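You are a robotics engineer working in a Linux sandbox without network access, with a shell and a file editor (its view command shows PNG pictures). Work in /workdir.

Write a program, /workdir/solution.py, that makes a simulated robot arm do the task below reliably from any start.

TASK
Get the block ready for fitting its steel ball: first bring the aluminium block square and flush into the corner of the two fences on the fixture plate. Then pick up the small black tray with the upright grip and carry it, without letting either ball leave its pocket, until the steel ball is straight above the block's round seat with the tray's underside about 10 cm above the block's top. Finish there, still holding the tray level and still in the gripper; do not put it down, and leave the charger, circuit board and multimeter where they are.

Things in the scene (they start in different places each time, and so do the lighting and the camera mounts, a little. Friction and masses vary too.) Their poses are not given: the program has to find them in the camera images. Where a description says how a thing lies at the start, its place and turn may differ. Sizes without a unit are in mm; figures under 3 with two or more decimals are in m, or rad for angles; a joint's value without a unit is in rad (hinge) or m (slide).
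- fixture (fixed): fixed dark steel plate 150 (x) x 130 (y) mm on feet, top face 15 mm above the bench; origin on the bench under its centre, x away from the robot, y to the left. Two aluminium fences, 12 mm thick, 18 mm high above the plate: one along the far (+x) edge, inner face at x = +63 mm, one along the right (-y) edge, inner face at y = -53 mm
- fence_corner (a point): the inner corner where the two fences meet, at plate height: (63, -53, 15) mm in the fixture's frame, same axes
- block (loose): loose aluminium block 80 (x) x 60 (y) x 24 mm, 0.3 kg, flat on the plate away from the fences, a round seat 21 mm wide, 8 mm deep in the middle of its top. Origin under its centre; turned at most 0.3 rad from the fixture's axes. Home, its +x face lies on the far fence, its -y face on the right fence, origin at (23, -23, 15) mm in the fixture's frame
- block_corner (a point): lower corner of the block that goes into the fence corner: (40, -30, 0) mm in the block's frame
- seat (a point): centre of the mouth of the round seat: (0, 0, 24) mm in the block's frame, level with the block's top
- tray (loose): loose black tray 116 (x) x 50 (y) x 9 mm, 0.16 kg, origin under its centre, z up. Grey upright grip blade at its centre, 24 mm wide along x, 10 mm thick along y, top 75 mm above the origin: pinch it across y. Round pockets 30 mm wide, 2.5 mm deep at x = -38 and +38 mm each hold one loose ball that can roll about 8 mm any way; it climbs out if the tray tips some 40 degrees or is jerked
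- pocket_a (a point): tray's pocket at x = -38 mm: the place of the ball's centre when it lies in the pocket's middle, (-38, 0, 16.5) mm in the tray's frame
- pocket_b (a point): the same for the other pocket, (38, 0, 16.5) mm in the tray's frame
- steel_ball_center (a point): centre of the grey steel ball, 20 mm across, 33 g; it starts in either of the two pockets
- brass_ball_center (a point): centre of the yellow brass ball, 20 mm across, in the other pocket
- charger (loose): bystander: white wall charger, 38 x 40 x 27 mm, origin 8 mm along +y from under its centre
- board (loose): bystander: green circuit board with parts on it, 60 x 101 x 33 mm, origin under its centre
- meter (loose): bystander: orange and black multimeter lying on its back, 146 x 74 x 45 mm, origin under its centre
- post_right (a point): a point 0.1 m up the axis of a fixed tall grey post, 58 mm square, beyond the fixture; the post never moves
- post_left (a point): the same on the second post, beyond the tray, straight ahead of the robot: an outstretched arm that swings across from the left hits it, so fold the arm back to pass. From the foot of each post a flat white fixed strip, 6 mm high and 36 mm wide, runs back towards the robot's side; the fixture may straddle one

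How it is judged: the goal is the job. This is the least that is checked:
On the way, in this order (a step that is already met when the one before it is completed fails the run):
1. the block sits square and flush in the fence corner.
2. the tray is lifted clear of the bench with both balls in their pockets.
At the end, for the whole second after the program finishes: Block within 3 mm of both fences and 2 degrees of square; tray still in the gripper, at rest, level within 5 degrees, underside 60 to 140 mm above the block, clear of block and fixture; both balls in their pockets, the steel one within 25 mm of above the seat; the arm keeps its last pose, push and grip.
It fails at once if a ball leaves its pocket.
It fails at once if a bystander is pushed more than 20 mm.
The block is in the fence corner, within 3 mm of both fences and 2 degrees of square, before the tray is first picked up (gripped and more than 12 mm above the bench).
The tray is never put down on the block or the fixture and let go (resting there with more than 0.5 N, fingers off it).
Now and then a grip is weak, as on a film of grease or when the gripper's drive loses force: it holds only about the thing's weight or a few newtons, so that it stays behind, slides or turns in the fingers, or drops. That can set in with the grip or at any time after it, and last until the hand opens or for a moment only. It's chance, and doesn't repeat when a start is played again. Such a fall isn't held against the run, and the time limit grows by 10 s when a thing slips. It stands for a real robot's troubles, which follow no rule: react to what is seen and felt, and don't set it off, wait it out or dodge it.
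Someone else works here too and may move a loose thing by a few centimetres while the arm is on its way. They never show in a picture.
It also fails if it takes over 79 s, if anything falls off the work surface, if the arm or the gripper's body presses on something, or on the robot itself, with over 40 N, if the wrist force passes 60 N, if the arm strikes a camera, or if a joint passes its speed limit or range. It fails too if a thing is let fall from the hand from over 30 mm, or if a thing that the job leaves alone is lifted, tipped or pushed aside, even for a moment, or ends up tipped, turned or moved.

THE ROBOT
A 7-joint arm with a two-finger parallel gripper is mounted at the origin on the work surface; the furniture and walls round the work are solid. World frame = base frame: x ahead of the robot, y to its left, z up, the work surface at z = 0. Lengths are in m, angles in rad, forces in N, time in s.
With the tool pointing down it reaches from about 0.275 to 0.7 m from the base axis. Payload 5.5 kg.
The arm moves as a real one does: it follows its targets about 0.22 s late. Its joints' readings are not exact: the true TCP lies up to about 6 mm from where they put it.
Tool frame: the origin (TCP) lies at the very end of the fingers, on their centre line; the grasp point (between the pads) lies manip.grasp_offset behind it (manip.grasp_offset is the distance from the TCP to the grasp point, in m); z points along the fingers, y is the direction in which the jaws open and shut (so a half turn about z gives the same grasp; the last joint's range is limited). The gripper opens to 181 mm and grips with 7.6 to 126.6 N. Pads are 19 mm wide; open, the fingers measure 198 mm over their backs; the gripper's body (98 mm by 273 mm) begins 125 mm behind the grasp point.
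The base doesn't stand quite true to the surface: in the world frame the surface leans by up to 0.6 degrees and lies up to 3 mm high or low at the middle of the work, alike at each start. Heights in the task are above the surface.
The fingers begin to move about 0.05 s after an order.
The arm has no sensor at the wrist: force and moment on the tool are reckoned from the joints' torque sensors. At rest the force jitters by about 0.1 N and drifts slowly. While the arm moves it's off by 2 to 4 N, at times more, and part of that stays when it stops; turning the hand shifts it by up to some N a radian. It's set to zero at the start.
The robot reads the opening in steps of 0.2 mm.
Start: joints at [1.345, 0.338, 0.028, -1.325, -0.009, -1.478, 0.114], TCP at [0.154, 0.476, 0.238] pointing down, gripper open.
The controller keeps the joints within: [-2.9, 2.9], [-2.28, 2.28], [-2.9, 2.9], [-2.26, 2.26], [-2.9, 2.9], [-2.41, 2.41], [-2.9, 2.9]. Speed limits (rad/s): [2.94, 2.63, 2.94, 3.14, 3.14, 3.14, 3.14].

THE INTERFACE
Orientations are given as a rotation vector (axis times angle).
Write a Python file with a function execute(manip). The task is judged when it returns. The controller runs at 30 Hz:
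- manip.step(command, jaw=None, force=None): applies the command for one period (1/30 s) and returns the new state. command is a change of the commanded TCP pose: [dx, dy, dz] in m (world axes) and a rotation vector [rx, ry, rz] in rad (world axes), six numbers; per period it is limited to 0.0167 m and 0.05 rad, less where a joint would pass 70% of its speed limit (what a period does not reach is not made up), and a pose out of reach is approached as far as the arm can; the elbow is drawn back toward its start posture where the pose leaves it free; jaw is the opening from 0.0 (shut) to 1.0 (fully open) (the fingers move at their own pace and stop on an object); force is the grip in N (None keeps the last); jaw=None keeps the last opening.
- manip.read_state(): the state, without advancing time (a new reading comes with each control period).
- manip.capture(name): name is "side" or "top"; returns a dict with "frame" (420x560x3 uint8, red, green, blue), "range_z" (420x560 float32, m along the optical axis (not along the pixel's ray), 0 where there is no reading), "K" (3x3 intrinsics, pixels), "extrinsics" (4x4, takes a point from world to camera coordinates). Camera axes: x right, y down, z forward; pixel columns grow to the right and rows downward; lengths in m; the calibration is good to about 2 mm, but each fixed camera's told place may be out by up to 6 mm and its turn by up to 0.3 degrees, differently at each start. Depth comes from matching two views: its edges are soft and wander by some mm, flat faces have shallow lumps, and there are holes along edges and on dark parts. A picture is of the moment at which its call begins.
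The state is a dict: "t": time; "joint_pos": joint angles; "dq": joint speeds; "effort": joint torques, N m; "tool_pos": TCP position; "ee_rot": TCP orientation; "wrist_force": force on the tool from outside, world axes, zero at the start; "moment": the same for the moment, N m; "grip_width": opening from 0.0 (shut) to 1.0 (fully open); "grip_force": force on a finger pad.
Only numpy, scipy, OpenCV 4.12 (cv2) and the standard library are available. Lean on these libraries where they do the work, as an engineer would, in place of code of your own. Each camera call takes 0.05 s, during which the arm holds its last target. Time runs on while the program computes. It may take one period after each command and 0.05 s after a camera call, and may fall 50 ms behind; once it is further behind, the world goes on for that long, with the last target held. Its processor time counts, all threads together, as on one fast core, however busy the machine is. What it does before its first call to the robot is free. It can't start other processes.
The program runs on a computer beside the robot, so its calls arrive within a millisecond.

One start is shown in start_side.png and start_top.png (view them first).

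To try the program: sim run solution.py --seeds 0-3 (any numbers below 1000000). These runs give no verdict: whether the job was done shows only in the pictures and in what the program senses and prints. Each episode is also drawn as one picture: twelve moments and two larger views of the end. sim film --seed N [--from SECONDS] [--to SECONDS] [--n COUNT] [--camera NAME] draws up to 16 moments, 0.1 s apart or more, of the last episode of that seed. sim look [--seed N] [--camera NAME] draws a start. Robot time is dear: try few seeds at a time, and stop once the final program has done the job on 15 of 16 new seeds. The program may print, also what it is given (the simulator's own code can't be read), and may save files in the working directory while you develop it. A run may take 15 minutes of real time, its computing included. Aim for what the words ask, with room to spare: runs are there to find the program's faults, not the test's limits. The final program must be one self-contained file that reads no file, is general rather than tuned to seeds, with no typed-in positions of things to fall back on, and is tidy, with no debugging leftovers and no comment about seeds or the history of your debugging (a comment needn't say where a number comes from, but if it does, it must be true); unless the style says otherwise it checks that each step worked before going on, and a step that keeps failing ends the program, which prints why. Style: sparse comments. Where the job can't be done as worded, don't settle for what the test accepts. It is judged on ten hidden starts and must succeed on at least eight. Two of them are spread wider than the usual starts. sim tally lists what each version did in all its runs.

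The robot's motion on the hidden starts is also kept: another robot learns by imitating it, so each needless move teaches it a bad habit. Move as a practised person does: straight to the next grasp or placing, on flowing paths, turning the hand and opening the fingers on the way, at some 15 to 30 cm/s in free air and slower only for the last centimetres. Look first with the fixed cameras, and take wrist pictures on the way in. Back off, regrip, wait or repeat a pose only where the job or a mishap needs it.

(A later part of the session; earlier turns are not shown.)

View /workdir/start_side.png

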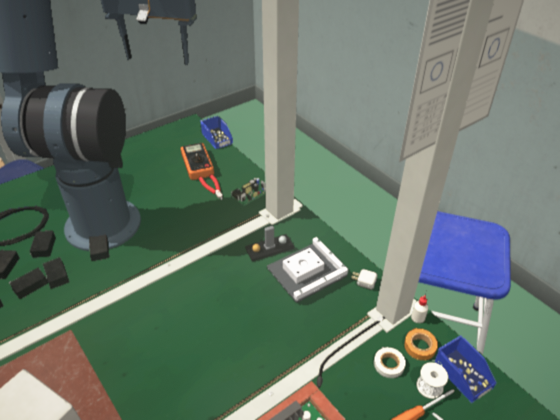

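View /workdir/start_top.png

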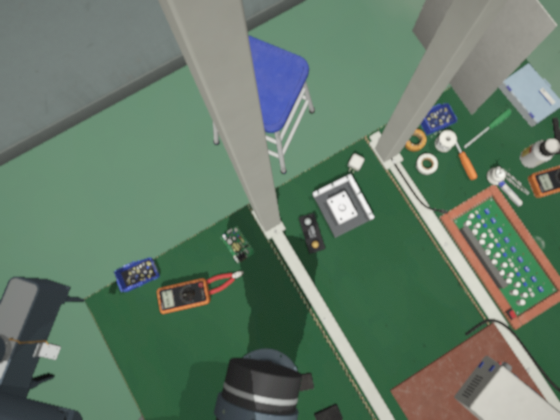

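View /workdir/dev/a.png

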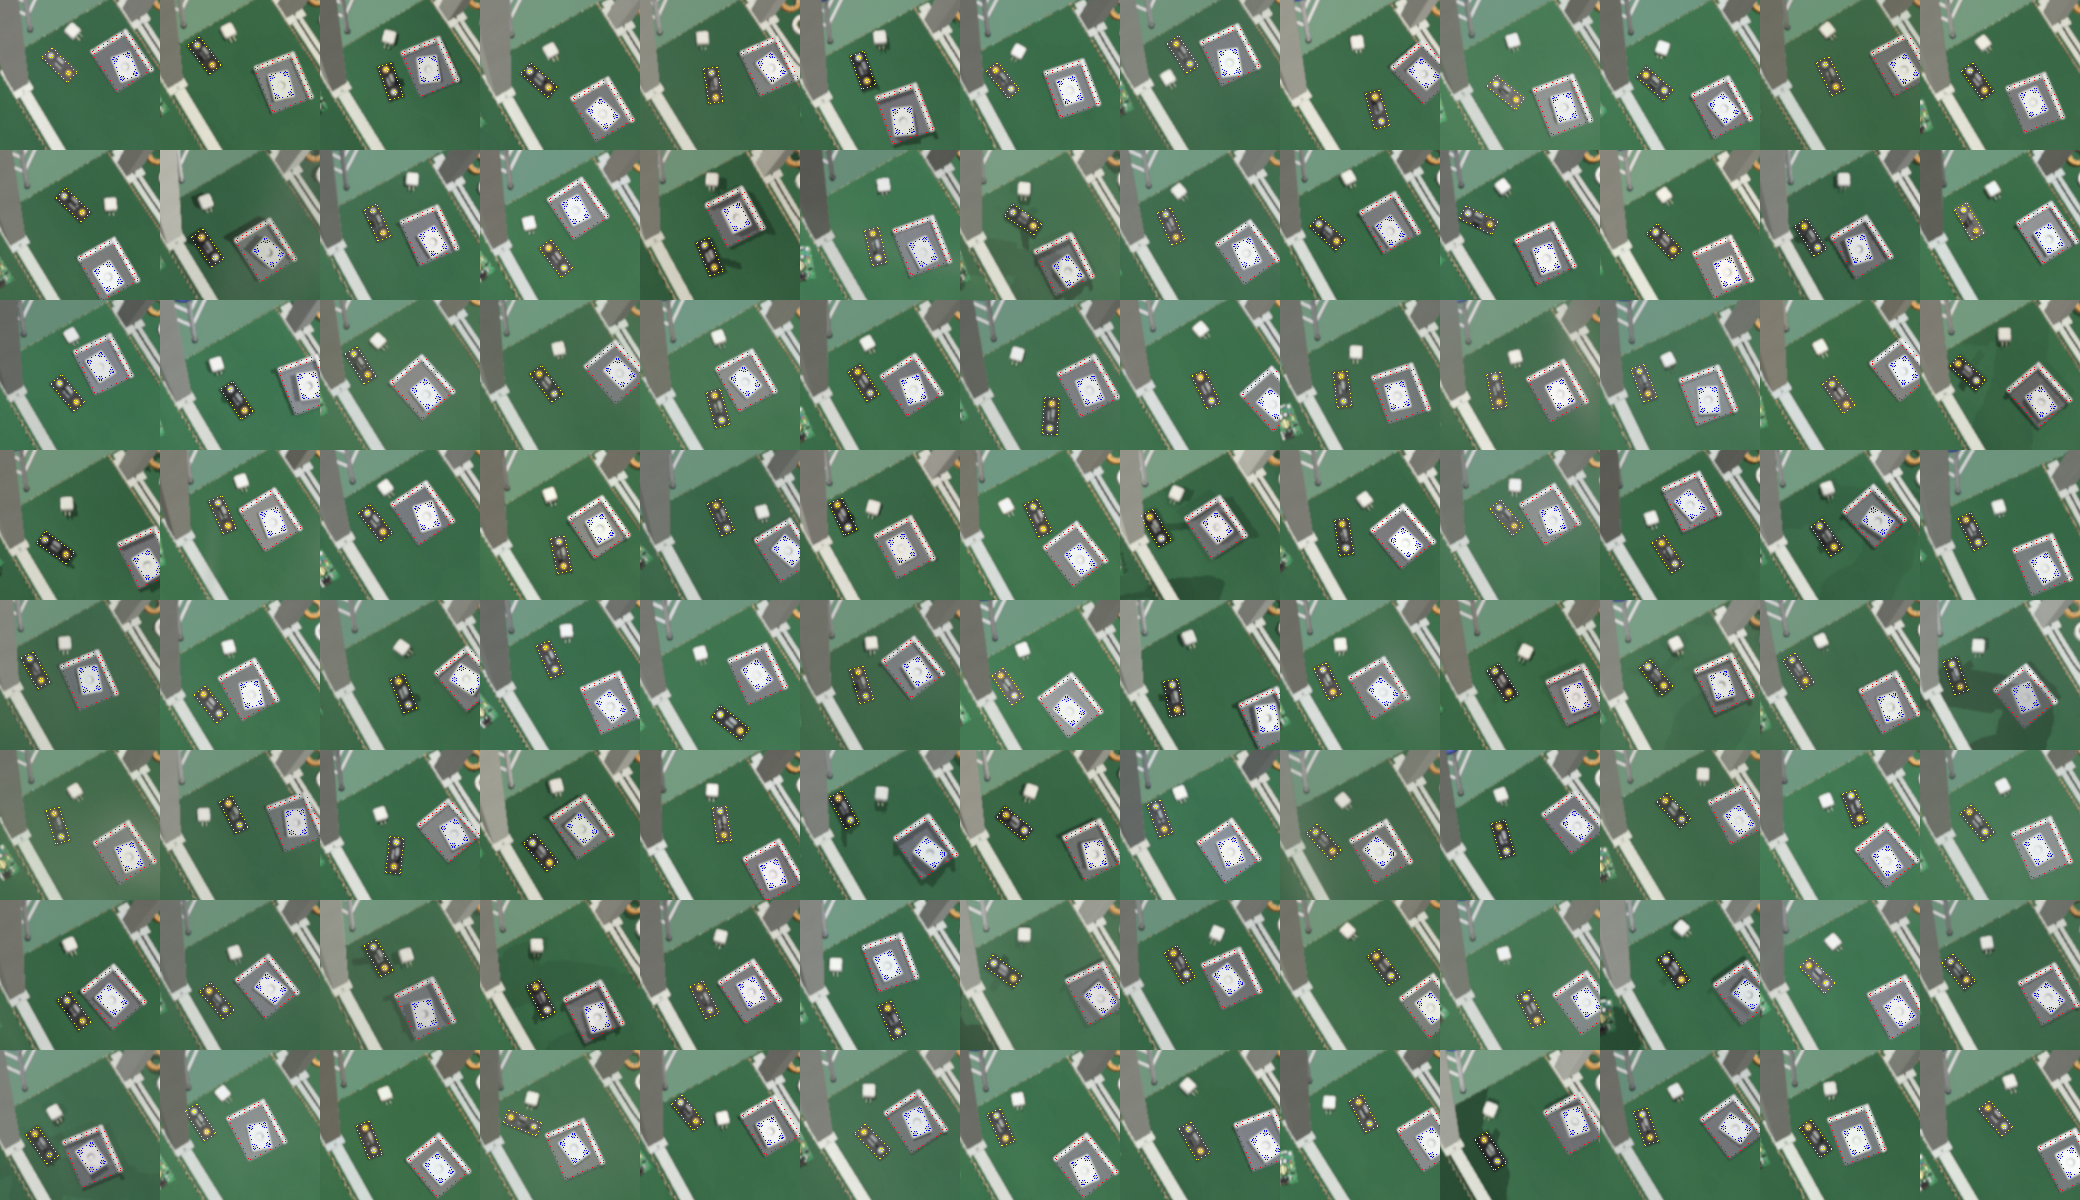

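```bash
cd /workdir/dev; cat > p2.py <<'E'


# ---------------------------------------------------------------- arm model

JOINT_AXES = np.array([(0, 0, 1), (0, 1, 0), (0, 0, 1), (0, -1, 0), (0, 0, 1), (0, -1, 0), (0, 0, 1.0)])
JOINT_RANGE = np.array([2.9, 2.28, 2.9, 2.26, 2.9, 2.41, 2.9])
LINKS = np.array([(0, 0.0998, 0.3215), (0, 0, 0.4307), (0, -0.089, 0), (0, 0, 0.3527),
                  (0, -0.0638, 0), (0, 0, 0.4561), (0, 0, 0)])
ELBOW_PULL = np.array([0, 0, 0.5, 0.6, 0, 0, 0])
# spheres (x, y, z, radius) that cover the links, by link
SPHERES = {
    2: [(0, y, 0, 0.085) for y in (-0.01, 0.06, 0.13)],
    4: [(0, 0.064, z, 0.062) for z in (-0.25, -0.2, -0.15, -0.1)]
       + [(x, y, z, 0.022) for y in (0, 0.135)
          for x, z, _ in np.vstack([ring(0.035, 8), [(0, -0.075, 0)]])],
    6: [(x, y, z, 0.012) for x in (-0.027, 0.027) for y in np.linspace(-0.127, 0.127, 7)
        for z in (-0.15, -0.205, -0.26)]
       + [(0.04, 0, -0.16, 0.03), (0, 0, -0.31, 0.04), (0, 0, -0.38, 0.04), (0, 0, -0.05, 0.04)],
}


def hand(xyz, yaw, lean):
    """TCP pose with the jaws level across the heading yaw and the fingers leaning along it."""
    return pose(xyz, yaw, -lean) @ np.diag([1.0, -1, -1, 1])


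def link_frames(q):
    R, p, frames = np.eye(3), np.zeros((len(q), 3)), []
    turns = Rotation.from_rotvec((q.T[..., None] * JOINT_AXES[:, None]).reshape(-1, 3)).as_matrix()
    for turn, link in zip(turns.reshape(7, -1, 3, 3), LINKS):
        R = R @ turn
        p = p + R @ link
        frames.append((R, p))
    return frames


def follow(q, goals, rest, dt):
    """The joint angles that the controller will reach on its way from q to the TCP poses."""
    for _ in range(3):
        frames = link_frames(q)
        R, p = frames[-1]
        axes = np.stack([f[0] @ a for f, a in zip(frames, JOINT_AXES)], 1)
        origins = np.stack([0 * p] + [f[1] for f in frames[:-1]], 1)
        J = np.concatenate([np.cross(axes, p[:, None] - origins), axes], 2).transpose(0, 2, 1)
        turn = (goals[:, :3, :3] * (-1, -1, 1)) @ R.transpose(0, 2, 1)
        error = np.hstack([goals[:, :3, 3] - p, Rotation.from_matrix(turn).as_rotvec()])
        pull = ELBOW_PULL * (rest - q) * dt / 3
        rhs = error[..., None] - J @ pull[..., None]
        JT = J.transpose(0, 2, 1)
        q = q + pull + (JT @ np.linalg.solve(J @ JT + 2e-4 * np.eye(6), rhs))[..., 0]
    return q


def body_spheres(q):
    frames, parts = link_frames(q), []
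    for link, spheres in SPHERES.items():
        R, p = frames[link]
        parts.append(np.array(spheres)[:, :3] @ R.transpose(0, 2, 1) + p[:, None])
    return np.concatenate(parts, 1), np.concatenate([np.array(s)[:, 3] for s in SPHERES.values()])


class Posts:
    """Distance maps of what stands tall ahead of the robot: one low down and one at any height."""
    CELL, CORNER, SHAPE, LOW = 0.004, np.array([-0.2, -0.9]), (300, 450), 0.45

    def __init__(self, views):
        points = np.vstack([view.cloud() for view in views])
        points = points[(points[:, 2] > 0.14) & (points[:, 2] < 0.9) & (points[:, 0] > 0.36)]
        edges = [c + np.arange(n + 1) * self.CELL for c, n in zip(self.CORNER, self.SHAPE)]
        self.maps = []
        for part in (points[points[:, 2] < self.LOW], points):
            free = np.histogram2d(part[:, 0], part[:, 1], edges)[0] < 5
            self.maps.append(self.CELL * cv2.distanceTransform(np.uint8(free), cv2.DIST_L2, cv2.DIST_MASK_PRECISE))
        self.maps = np.array(self.maps)

    def clearance(self, q):
        centres, radii = body_spheres(q)
        cells = np.clip((centres[..., :2] - self.CORNER) / self.CELL, 0, np.array(self.SHAPE) - 1).astype(int)
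        high = (centres[..., 2] + radii > self.LOW).astype(int)
        return (self.maps[high, cells[..., 0], cells[..., 1]] - radii).min(1)
E
cat p1.py p2.py > p.py; cat > t2.py <<'E'
from p import *
import pickle
np.set_printoptions(precision=0,suppress=True,linewidth=200)
S=pickle.load(open('set.pkl','rb'));res=pickle.load(open('res.pkl','rb'))
ps=[Posts([View(S[s][n]) for n in('top','side')]) for s in range(4)]
cv2.imwrite('a.png',np.vstack([np.hstack([cv2.resize(np.uint8(np.clip(p.maps[k][140:270,90:260][::-1,::-1]*3000+(p.maps[k][140:270,90:260][::-1,::-1]>0)*80,0,255)),None,fx=3,fy=3,interpolation=0) for p in ps]) for k in(0,1)]))
q0=np.array([1.345,0.338,0.028,-1.325,-0.009,-1.478,0.114]);P=ps[2]
def ev(G):
    G=np.array(G);q=np.tile([-.5,.6,0,-1.3,0,-1.1,-.3],(len(G),1))
    for i in range(10): q=follow(q,G,q0,1.)
    return P.clearance(q)*1e3,q
leans=np.radians([0,15,30,40,50,60])
rows=[]
for s,(f,b,t) in res.items():
    y=yaw_of(t);y=wrap(y+np.pi) if abs(y-.5)>1.57 else y
    c,q=ev([hand(t[:3,3]+[0,0,.04],y,l) for l in leans])
    home=f@pose(BLOCK_HOME)
    c2,q2=ev([hand(apply(home,[-.026,.022,.012]),yaw_of(f)-.927,l) for l in leans[:3]])
    c3,q3=ev([hand(apply(home,[0,0,.165])-pose(yaw=yaw_of(t))[:3,0]*.038,y,l) for l in leans[:5]])
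    rows.append((c.max(),'%3d tray %s %4.0f | %s | push %s q4 %s | fin %s'%(s,t[:2,3]*1e3,np.degrees(y),c,c2,np.degrees(q2[:,3]),c3)))
for r in sorted(rows): print(r[1])
E
python3 t2.py
```

View /workdir/dev/a.png

```text
 52 tray [495. -83.]   29 | [-30. -22.   8.  13.  17. -33.] | push [50. 42. 61.] q4 [ -84. -104. -119.] | fin [ 16.  40.  77.  99. 268.]
 78 tray [538. -90.]   21 | [-62. -22. -12.  10.  19. -19.] | push [ 85. 100. 114.] q4 [ -90. -108. -123.] | fin [ 99. 164. 168. 168. 228.]
107 tray [508. -96.]   17 | [-42. -22.  11.  20. -57.  24.] | push [ 50.  87. 115.] q4 [ -74.  -94. -109.] | fin [ 60. 121. 147. 160. 492.]
 70 tray [503. -98.]   20 | [-39. -22.  20.  24.  24.  25.] | push [ 75. 121. 130.] q4 [ -88. -105. -119.] | fin [104. 155. 164. 168. 126.]
 76 tray [532. -90.]   28 | [-62. -22.   2.  23.  22.  25.] | push [ 79. 121. 153.] q4 [ -89. -106. -120.] | fin [ 47. 104. 144. 157.  89.]
 34 tray [520. -93.]   30 | [-50. -22.  17.  -8. -16.  28.] | push [ 68.  91. 101.] q4 [ -91. -108. -122.] | fin [ 83. 136. 158. 163. 182.]
 58 tray [513. -98.]   28 | [-46. -22.  24.  28. -79. -44.] | push [50. 28. 49.] q4 [ -87. -107. -122.] | fin [ 63. 109. 152. 153. 165.]
 50 tray [539. -94.]   26 | [-62. -22.  -1.  19.  28.  30.] | push [72. 75. 90.] q4 [ -90. -109. -125.] | fin [ 54.  91. 136. 147. 166.]
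103 tray [ 516. -103.]   23 | [-48. -22.  17.  28.  32. -46.] | push [ 79. 119. 169.] q4 [ -89. -105. -120.] | fin [127. 153. 173. 191. 233.]
 64 tray [490. -97.]   35 | [-28. -18.  24.  29. -53.  35.] | push [ 78.  99. 111.] q4 [ -92. -109. -123.] | fin [ 50.  86. 126. 146. 151.]
 44 tray [ 505. -103.]   47 | [-37.  -6.  36. -34.  -8.  -9.] | push [ 79. 121. 138.] q4 [ -88. -105. -119.] | fin [ 50.  60. 107. 127. 148.]
 66 tray [ 492. -108.]   24 | [-24. -18.  32.  37.  38.  24.] | push [50. 52. 70.] q4 [ -88. -108. -123.] | fin [ 72. 133. 163. 157. 171.]
 96 tray [508. -92.]   41 | [-44. -22.  24.  28.  28.  40.] | push [ 66. 103. 135.] q4 [ -81. -100. -115.] | fin [ 68. 127. 173. 205. 213.]
 12 tray [ 489. -105.]   40 | [-25.  -5.  36.  40. -34. -58.] | push [63. 78. 87.] q4 [ -83. -103. -119.] | fin [ 22.  33.  95. 120. 129.]
 42 tray [ 504. -107.]   24 | [-37. -22.  29.  36.  36.  40.] | push [63. 66. 83.] q4 [ -83. -103. -119.] | fin [ 60. 120. 151. 159. 105.]
 69 tray [525. -94.]   32 | [-54. -22.  16.  26.  29.  51.] | push [ 69. 107. 147.] q4 [ -84. -103. -118.] | fin [106. 138. 174. 204. 234.]
 26 tray [ 507. -127.]   23 | [-32. -14.  33.  52.  56.  56.] | push [ 72. 111. 147.] q4 [ -85. -103. -117.] | fin [115. 145. 164. 185. 215.]
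 28 tray [ 519. -105.]   62 | [-48.   6.  44.  51.  54.  57.] | push [ 93. 100. 119.] q4 [ -94. -112. -128.] | fin [ 83.  96. 155. 176. 190.]
 79 tray [ 475. -118.]   43 | [-10.  14.  49.  59. -24.  30.] | push [ 75.  81. 100.] q4 [ -89. -108. -123.] | fin [ 65. 100. 149. 171. 201.]
 90 tray [ 508. -115.]   55 | [-37.  14.  49. -76.  60. -42.] | push [ 62.  95. 127.] q4 [ -77.  -97. -112.] | fin [ 44.  98. 186. 199. 204.]
 19 tray [ 571. -202.]   44 | [ 5. 46. 47. 51. 61. 42.] | push [109. 136. 145.] q4 [ -99. -116. -147.] | fin [136. 153. 173. 200. 234.]
108 tray [ 463. -121.]   36 | [-13.  19.  54.  63.  66. -39.] | push [30. 10. 31.] q4 [ -89. -109. -123.] | fin [ 23.  58.  84. 104. 121.]
 11 tray [ 543. -155.]   19 | [-34. -12.   2.  27.  48.  69.] | push [78. 75. 92.] q4 [ -96. -115. -129.] | fin [100. 175. 183. 176. 252.]
 67 tray [ 485. -136.]   33 | [-16.  16.  65.  69.  -7. -24.] | push [ 64. 105. 140.] q4 [ -82. -101. -117.] | fin [ 75. 133. 164. 193. 210.]
100 tray [ 513. -117.]   68 | [-39.  26.  59.  62.  69.  13.] | push [68. 69. 85.] q4 [ -93. -112. -127.] | fin [32. 79. 80. 84. 93.]
 41 tray [ 481. -143.]   10 | [-18.  -4.  31.  55.  69. -65.] | push [ 59.  91. 117.] q4 [ -80. -101. -116.] | fin [ 88. 147. 167. 166. -31.]
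 20 tray [ 427. -121.]   33 | [-16.  37.  70.  39.  57.  -6.] | push [ 88. 103. 117.] q4 [ -93. -111. -130.] | fin [ 62. 101. 145. 152. 158.]
 16 tray [ 469. -130.]   48 | [-18.  32.  66.  71.   3.  15.] | push [ 87. 135. 156.] q4 [ -92. -110. -130.] | fin [ 73.  93. 147. 171. 192.]
 63 tray [ 484. -141.]   16 | [-18.   1.  45.  66.  72.  26.] | push [43. 67. 91.] q4 [ -73.  -94. -110.] | fin [-3. 11. 68. 74. 67.]
 71 tray [ 488. -140.]   17 | [-18.   1.  42.  65.  67.  72.] | push [ 83. 124. 163.] q4 [ -90. -107. -122.] | fin [ 72. 140. 157. 160.  -8.]
 83 tray [ 496. -128.]   39 | [-24.  11.  56. -51. -53.  73.] | push [ 83. 108. 128.] q4 [ -91. -109. -125.] | fin [ 53.  88. 141. 158. 178.]
 53 tray [ 463. -143.]    9 | [-18.   6.  46.  69. -11.  73.] | push [ 67. 110. 131.] q4 [ -83. -101. -115.] | fin [ 28.  96. 121. 128. -18.]
 13 tray [ 548. -151.]   32 | [-34.  -6.  28.  51.  74. -36.] | push [43. 34. 32.] q4 [ -73.  -96. -112.] | fin [ 1. -1. 39. 62. 71.]
 61 tray [ 548. -167.]   21 | [-22.  -1.  15. -60.  43.  75.] | push [ 79. 127. 151.] q4 [ -89. -108. -124.] | fin [ 68. 133. 151. 162. 252.]
101 tray [ 562. -120.]   40 | [-62. -12.  15.  39.  62.  75.] | push [ 43.  75. 103.] q4 [ -67.  -89. -106.] | fin [ 12.  66. 123. 132. 137.]
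 86 tray [ 550. -137.]   29 | [-46. -12.  15. -67.  59.  75.] | push [ 82. 100. 110.] q4 [ -98. -115. -140.] | fin [107. 171. 170. 173. 221.]
 46 tray [ 523. -146.]   22 | [-33. -12.  20.  47.  21.  76.] | push [60. 58. 77.] q4 [ -80. -101. -116.] | fin [ 40. 100. 148. 155. 165.]
 27 tray [ 467. -127.]   48 | [-18.  30.  63.  68.  76.   9.] | push [ 51.  80. 103.] q4 [ -78.  -98. -114.] | fin [  1.  37. 120. 136. 140.]
109 tray [ 547. -194.]   39 | [-5. 46. 78. 85. 67.  7.] | push [ 76. 103. 140.] q4 [ -80.  -99. -115.] | fin [ 39. 105. 160. 175. 184.]
 75 tray [ 529. -232.]    7 | [23. 51. 57. 68. 78. 90.] | push [ 83. 115. 173.] q4 [ -87. -104. -121.] | fin [128. 160. 180. 281. 285.]
 25 tray [ 518. -176.]   57 | [-22.  74.  77.  89.  92.  93.] | push [105. 123. 133.] q4 [ -98. -115. -147.] | fin [111. 136. 167. 201. 235.]
106 tray [ 442. -142.]   31 | [-22.  42.  80.  87.  13.  94.] | push [44. 71. 99.] q4 [ -64.  -87. -104.] | fin [-12.  25.  59.  67.  72.]
 31 tray [ 514. -126.]   29 | [-39.  -9.  40.  56.  60.  96.] | push [ 54.  91. 123.] q4 [ -76.  -96. -111.] | fin [ 60. 123. 157. 178. 182.]
 37 tray [ 493. -159.]   33 | [-22.  35.  78. -12. -55.  97.] | push [ 63.  82. 103.] q4 [ -82. -101. -116.] | fin [  8.  33.  87. 110. 118.]
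 45 tray [ 450. -142.]   53 | [-22.  54.  83.  78.  23.  98.] | push [ 76. 100. 137.] q4 [ -78.  -98. -113.] | fin [ 86. 132. 221. 241. 246.]
 74 tray [ 422. -142.]   40 | [-22.  60.  92.  14. 103.  64.] | push [51. 44. 62.] q4 [ -83. -103. -119.] | fin [ 48.  63. 118. 141. 159.]
 85 tray [ 424. -140.]   40 | [-22.  60.  91.  24. 106. 105.] | push [ 73.  89. 103.] q4 [ -86. -104. -118.] | fin [ 26.  48.  83. 103. 123.]
 88 tray [ 440. -163.]   27 | [-22.  58. 100. 107. 112.  80.] | push [ 72.  85. 103.] q4 [ -85. -104. -119.] | fin [ 34.  59. 113. 132. 345.]
 10 tray [ 465. -212.]    7 | [  1.  40.  71.  94. 112.  43.] | push [ 45.  71. 101.] q4 [ -66.  -90. -107.] | fin [ 60. 119. 138. 146.  48.]
 54 tray [ 534. -177.]   40 | [-22.  38.  77. -10. 113. 100.] | push [39. 62. 75.] q4 [ -71.  -93. -110.] | fin [ -8.  17.  97. 100. 104.]
  2 tray [ 476. -182.]   17 | [-22.  35.  69.  94. -37. 113.] | push [51. 43. 44.] q4 [ -77.  -99. -115.] | fin [ -4.  32.  80.  87. 579.]
 59 tray [ 428. -135.]   37 | [-22.  51.  82. -69.  98. 114.] | push [38. 34. 51.] q4 [ -89. -109. -124.] | fin [ 21.  58.  84. 100. 122.]
 35 tray [ 481. -174.]   36 | [-22.  59. 104.  57.  15. 115.] | push [ 45.  76. 102.] q4 [ -67.  -87. -101.] | fin [-4. 12. 60. 68. 73.]
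 94 tray [ 512. -180.]   36 | [-22.  47.  84. 107. 116.  49.] | push [ 67.  96. 132.] q4 [ -77.  -96. -109.] | fin [ 89. 130. 178. 213. 221.]
104 tray [ 447. -180.]   29 | [-18.  69. 116. 118. 110. 105.] | push [ 64.  95. 128.] q4 [ -79.  -99. -115.] | fin [101. 134. 174. 202. 223.]
 72 tray [ 537. -208.]   26 | [  3.  40.  70. 125. -36.   5.] | push [ 47.  71. 100.] q4 [ -66.  -90. -107.] | fin [-6. 40. 71. 75. 84.]
 24 tray [ 426. -182.]   12 | [-13.  66. 103. 125. 125.  76.] | push [ 79.  97. 117.] q4 [ -89. -108. -124.] | fin [ 64. 132. 161. 161. 151.]
 93 tray [ 418. -235.]   25 | [ 37. 128.   9.  -9.  68.  90.] | push [ 67. 100. 135.] q4 [ -79.  -97. -111.] | fin [104. 139. 173. 200. 230.]
 48 tray [ 423. -209.]    9 | [ 12.  76. 110. 133.  26. -17.] | push [ 47.  89. 114.] q4 [ -76.  -97. -112.] | fin [ 64. 133. 150. 154. 172.]
 73 tray [ 415. -219.]   -6 | [ 25.  56.  86. 106. 122. 140.] | push [ 50.  84. 114.] q4 [ -71.  -90. -104.] | fin [ 85. 139. 160. 168.  -3.]
 36 tray [ 416. -190.]   14 | [ -2.  80. 121. 135. 139. 145.] | push [63. 39. 58.] q4 [ -82. -103. -119.] | fin [ 28.  60. 108. 112. 116.]
 30 tray [ 452. -111.]   34 | [ -6.  15.  51. 150. -69. -17.] | push [62. 80. 92.] q4 [ -95. -112. -131.] | fin [ 35. 104. 136. 146. 149.]
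 84 tray [ 414. -192.]   36 | [  1. 105. 120. 148. 151. 153.] | push [ 71. 112. 126.] q4 [ -86. -103. -117.] | fin [ 55. 108. 150. 169. 191.]
105 tray [ 529. -214.]   24 | [  7.  45.  72.  95. 113. 157.] | push [ 68.  96. 129.] q4 [ -77.  -96. -111.] | fin [ 47. 109. 143. 151. 155.]
 22 tray [ 423. -198.]   37 | [  2. 107. 113. 148. 153. 159.] | push [37. 15. 21.] q4 [ -69.  -92. -109.] | fin [ -8. -12.  -8.  -1.  22.]
 39 tray [ 444. -215.]   23 | [ 10.  91. 130.  64. 155. 160.] | push [ 78. 104. 149.] q4 [ -80.  -96. -108.] | fin [ 77. 124. 156. 176. 183.]
 43 tray [ 431. -201.]   34 | [  4. 101. 120.  35. 161. 156.] | push [ 50.  76. 106.] q4 [ -68.  -89. -103.] | fin [ 39.  82. 149. 154. 159.]
 17 tray [ 480. -177.]   23 | [-22.  42.  80. -18. 164.  51.] | push [ 45.  75. 103.] q4 [ -67.  -90. -107.] | fin [ 49.  98. 142. 151. 106.]
  0 tray [ 526. -149.]   44 | [-32.  31.  70.  86. 169.   1.] | push [ 37.  81. 111.] q4 [ -70.  -92. -108.] | fin [-12.  31. 101. 109. 114.]
 38 tray [ 395. -234.]   -4 | [ 46.  84. 114.  76. 155. 169.] | push [ 52.  98. 127.] q4 [ -77.  -98. -114.] | fin [ 36.  81.  93. 101. -33.]
 62 tray [ 375. -241.]   51 | [ 61. 123. 123. 145. 165. 175.] | push [43. 62. 60.] q4 [ -73.  -96. -112.] | fin [ -8.  16. 103. 113. 117.]
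 14 tray [ 411. -257.]   12 | [ 59. 121. -65. 178.  14. 135.] | push [ 44.  73. 103.] q4 [ -65.  -86. -101.] | fin [-6. 50. 62. 67. 75.]
  3 tray [ 499. -134.]   48 | [-26.  27.  68.  67. 188.  17.] | push [ 87. 126. 142.] q4 [ -91. -109. -127.] | fin [ 86. 129. 165. 197. 232.]
 95 tray [ 499. -145.]   44 | [-22.  31.  76. 195.  84.  12.] | push [ 75. 111. 156.] q4 [ -85. -103. -119.] | fin [ 44.  97. 158. 185. 193.]
 89 tray [ 371. -253.]   23 | [ 70. 149.  88. 136. 218. 203.] | push [ 43. -14. -14.] q4 [ -76.  -98. -113.] | fin [-12.   1.  37.  58. 141.]
 49 tray [ 538. -201.]   25 | [ -0.  32.  58.  42. 224.  -6.] | push [ 67.  96. 129.] q4 [ -78.  -97. -111.] | fin [ 42. 107. 141. 146. 138.]
 87 tray [ 427. -175.]   26 | [-18.  74. 235.  48.  59.  53.] | push [ 91. 135. 158.] q4 [ -93. -110. -128.] | fin [ 77. 140. 155. 164. 183.]
 97 tray [ 458. -117.]   35 | [ -9.  16.  51.  62.  67. 245.] | push [64. 64. 78.] q4 [ -95. -114. -129.] | fin [ 39. 103. 136. 147. 151.]
 57 tray [ 507. -112.]   31 | [-37. -16.  40. 250.  44.  48.] | push [ 79. 119. 140.] q4 [ -89. -107. -123.] | fin [ 44.  96. 142. 156. 171.]
 92 tray [ 516. -287.]   33 | [ 40.  79. 104. 155. 255. 112.] | push [ 83. 111. 158.] q4 [ -82.  -98. -112.] | fin [ 79. 129. 167. 201. 209.]
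 77 tray [ 495. -137.]   50 | [-22.  34.  72. 120. 266. -28.] | push [ 73. 111. 151.] q4 [ -85. -103. -119.] | fin [ 38.  77. 150. 174. 180.]
 51 tray [ 518. -227.]   24 | [ 14.  63.  92.  60. 268. 146.] | push [ 83. 124. 160.] q4 [ -90. -106. -120.] | fin [128. 152. 168. 182. 218.]
 47 tray [ 500. -127.]   36 | [-28.   3.  56.  68.  64. 306.] | push [59. 32. 53.] q4 [ -79. -100. -116.] | fin [ 29.  46. 105. 128. 136.]
 33 tray [ 448. -185.]   33 | [-18.  76. 119. 328.  22.  72.] | push [ 53.  79. 105.] q4 [ -70.  -93. -110.] | fin [ 58.  95. 162. 171. 176.]
 40 tray [ 476. -141.]    8 | [-18.  -5.  34.  58. 339.  69.] | push [67. 76. 88.] q4 [ -84. -104. -120.] | fin [ 36. 104. 122. 130. 133.]
 55 tray [ 412. -189.]   31 | [ -0.  99. 137. 142. 144. 341.] | push [37. -2. -9.] q4 [ -70.  -93. -110.] | fin [ -8. -12.  -3.  20.  44.]
 98 tray [532. -83.]   29 | [-62. -22.   1.  17. 377. -67.] | push [39. 16. 36.] q4 [ -84. -105. -120.] | fin [ 56.  92. 142. 148. 160.]
 65 tray [ 432. -140.]   10 | [-22.  30.  77.  40. 401.  89.] | push [ 87. 113. 172.] q4 [ -84. -101. -119.] | fin [126. 160. 186. 300. 308.]
 18 tray [ 486. -133.]   35 | [-18.  14.  60.  65.  70. 418.] | push [ 88.  97. 114.] q4 [ -92. -111. -127.] | fin [105. 148. 162. 182. 211.]
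 99 tray [ 463. -134.]   21 | [-18.  18.  63.  68.  75. 436.] | push [ 87. 127. 174.] q4 [ -92. -107. -121.] | fin [ 88. 147. 158. 164. 183.]
 23 tray [ 403. -203.]   23 | [ 16. 109. 153.  36. 437.  80.] | push [53. 30. 43.] q4 [ -77.  -99. -115.] | fin [ 25.  72. 131. 137. 142.]
 68 tray [ 524. -147.]   41 | [-35.  26.  66.  81. 411. 445.] | push [ 45.  89. 112.] q4 [ -73.  -94. -111.] | fin [  2.  70. 134. 140. 148.]
102 tray [ 442. -168.]   42 | [-22.  73. 109. 115. 485. 497.] | push [59. 68. 92.] q4 [ -80. -100. -116.] | fin [-1. 17. 55. 76. 97.]
 82 tray [ 557. -268.]   19 | [ 28.  65.  93. -17.  34. 498.] | push [ 76. 115. 154.] q4 [ -87. -103. -116.] | fin [123. 152. 168. 188. 207.]
 60 tray [ 444. -211.]   21 | [  6.  86. 122.  35. 151. 507.] | push [ 54.  82. 113.] q4 [ -70.  -89. -103.] | fin [  0.  64.  90.  98. 103.]
 21 tray [ 535. -154.]   24 | [-32. -12.  24.  47. 547.  15.] | push [55. 68. 80.] q4 [ -79. -100. -116.] | fin [ 44. 105. 145. 157. 169.]
 32 tray [ 450. -183.]   39 | [-18.  84. 112. 131. 132. 556.] | push [44. 35. 41.] q4 [ -74.  -96. -113.] | fin [  8.  20.  96. 110. 113.]
 81 tray [ 538. -192.]   41 | [ -9.  54.  83. -81.  39. 564.] | push [43. 71. 99.] q4 [ -65.  -89. -106.] | fin [-8.  6. 61. 66. 71.]
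 91 tray [ 518. -168.]   31 | [-16.  22.  59.  82. 564. 104.] | push [ 59.  85. 103.] q4 [ -81. -101. -117.] | fin [ 12.  40. 108. 114. 106.]
 29 tray [ 473. -162.]   43 | [-22.  56.  94.  34. 103. 583.] | push [ 87. 135. 158.] q4 [ -92. -110. -137.] | fin [108. 143. 174. 209. 247.]
 15 tray [ 451. -158.]   50 | [-22.  65.  98.  80. 586. 484.] | push [ 83. 111. 131.] q4 [ -91. -110. -126.] | fin [ 81. 126. 167. 204. 233.]
 56 tray [ 470. -183.]   32 | [-22.  67. 111. 122. 587. 122.] | push [ 40.  84. 111.] q4 [ -71.  -92. -107.] | fin [-12.  54. 112. 120. 124.]
 80 tray [ 482. -177.]   12 | [-22.  15.  49.  -1. -17. 591.] | push [ 44.  72. 100.] q4 [ -65.  -87. -103.] | fin [ -8.  46.  58.  67. 253.]
  1 tray [ 540. -108.]   36 | [-62. -22.  20. -13. -33. 629.] | push [ 67. 103. 114.] q4 [ -83. -103. -119.] | fin [ 64. 128. 160. 189. 205.]
```

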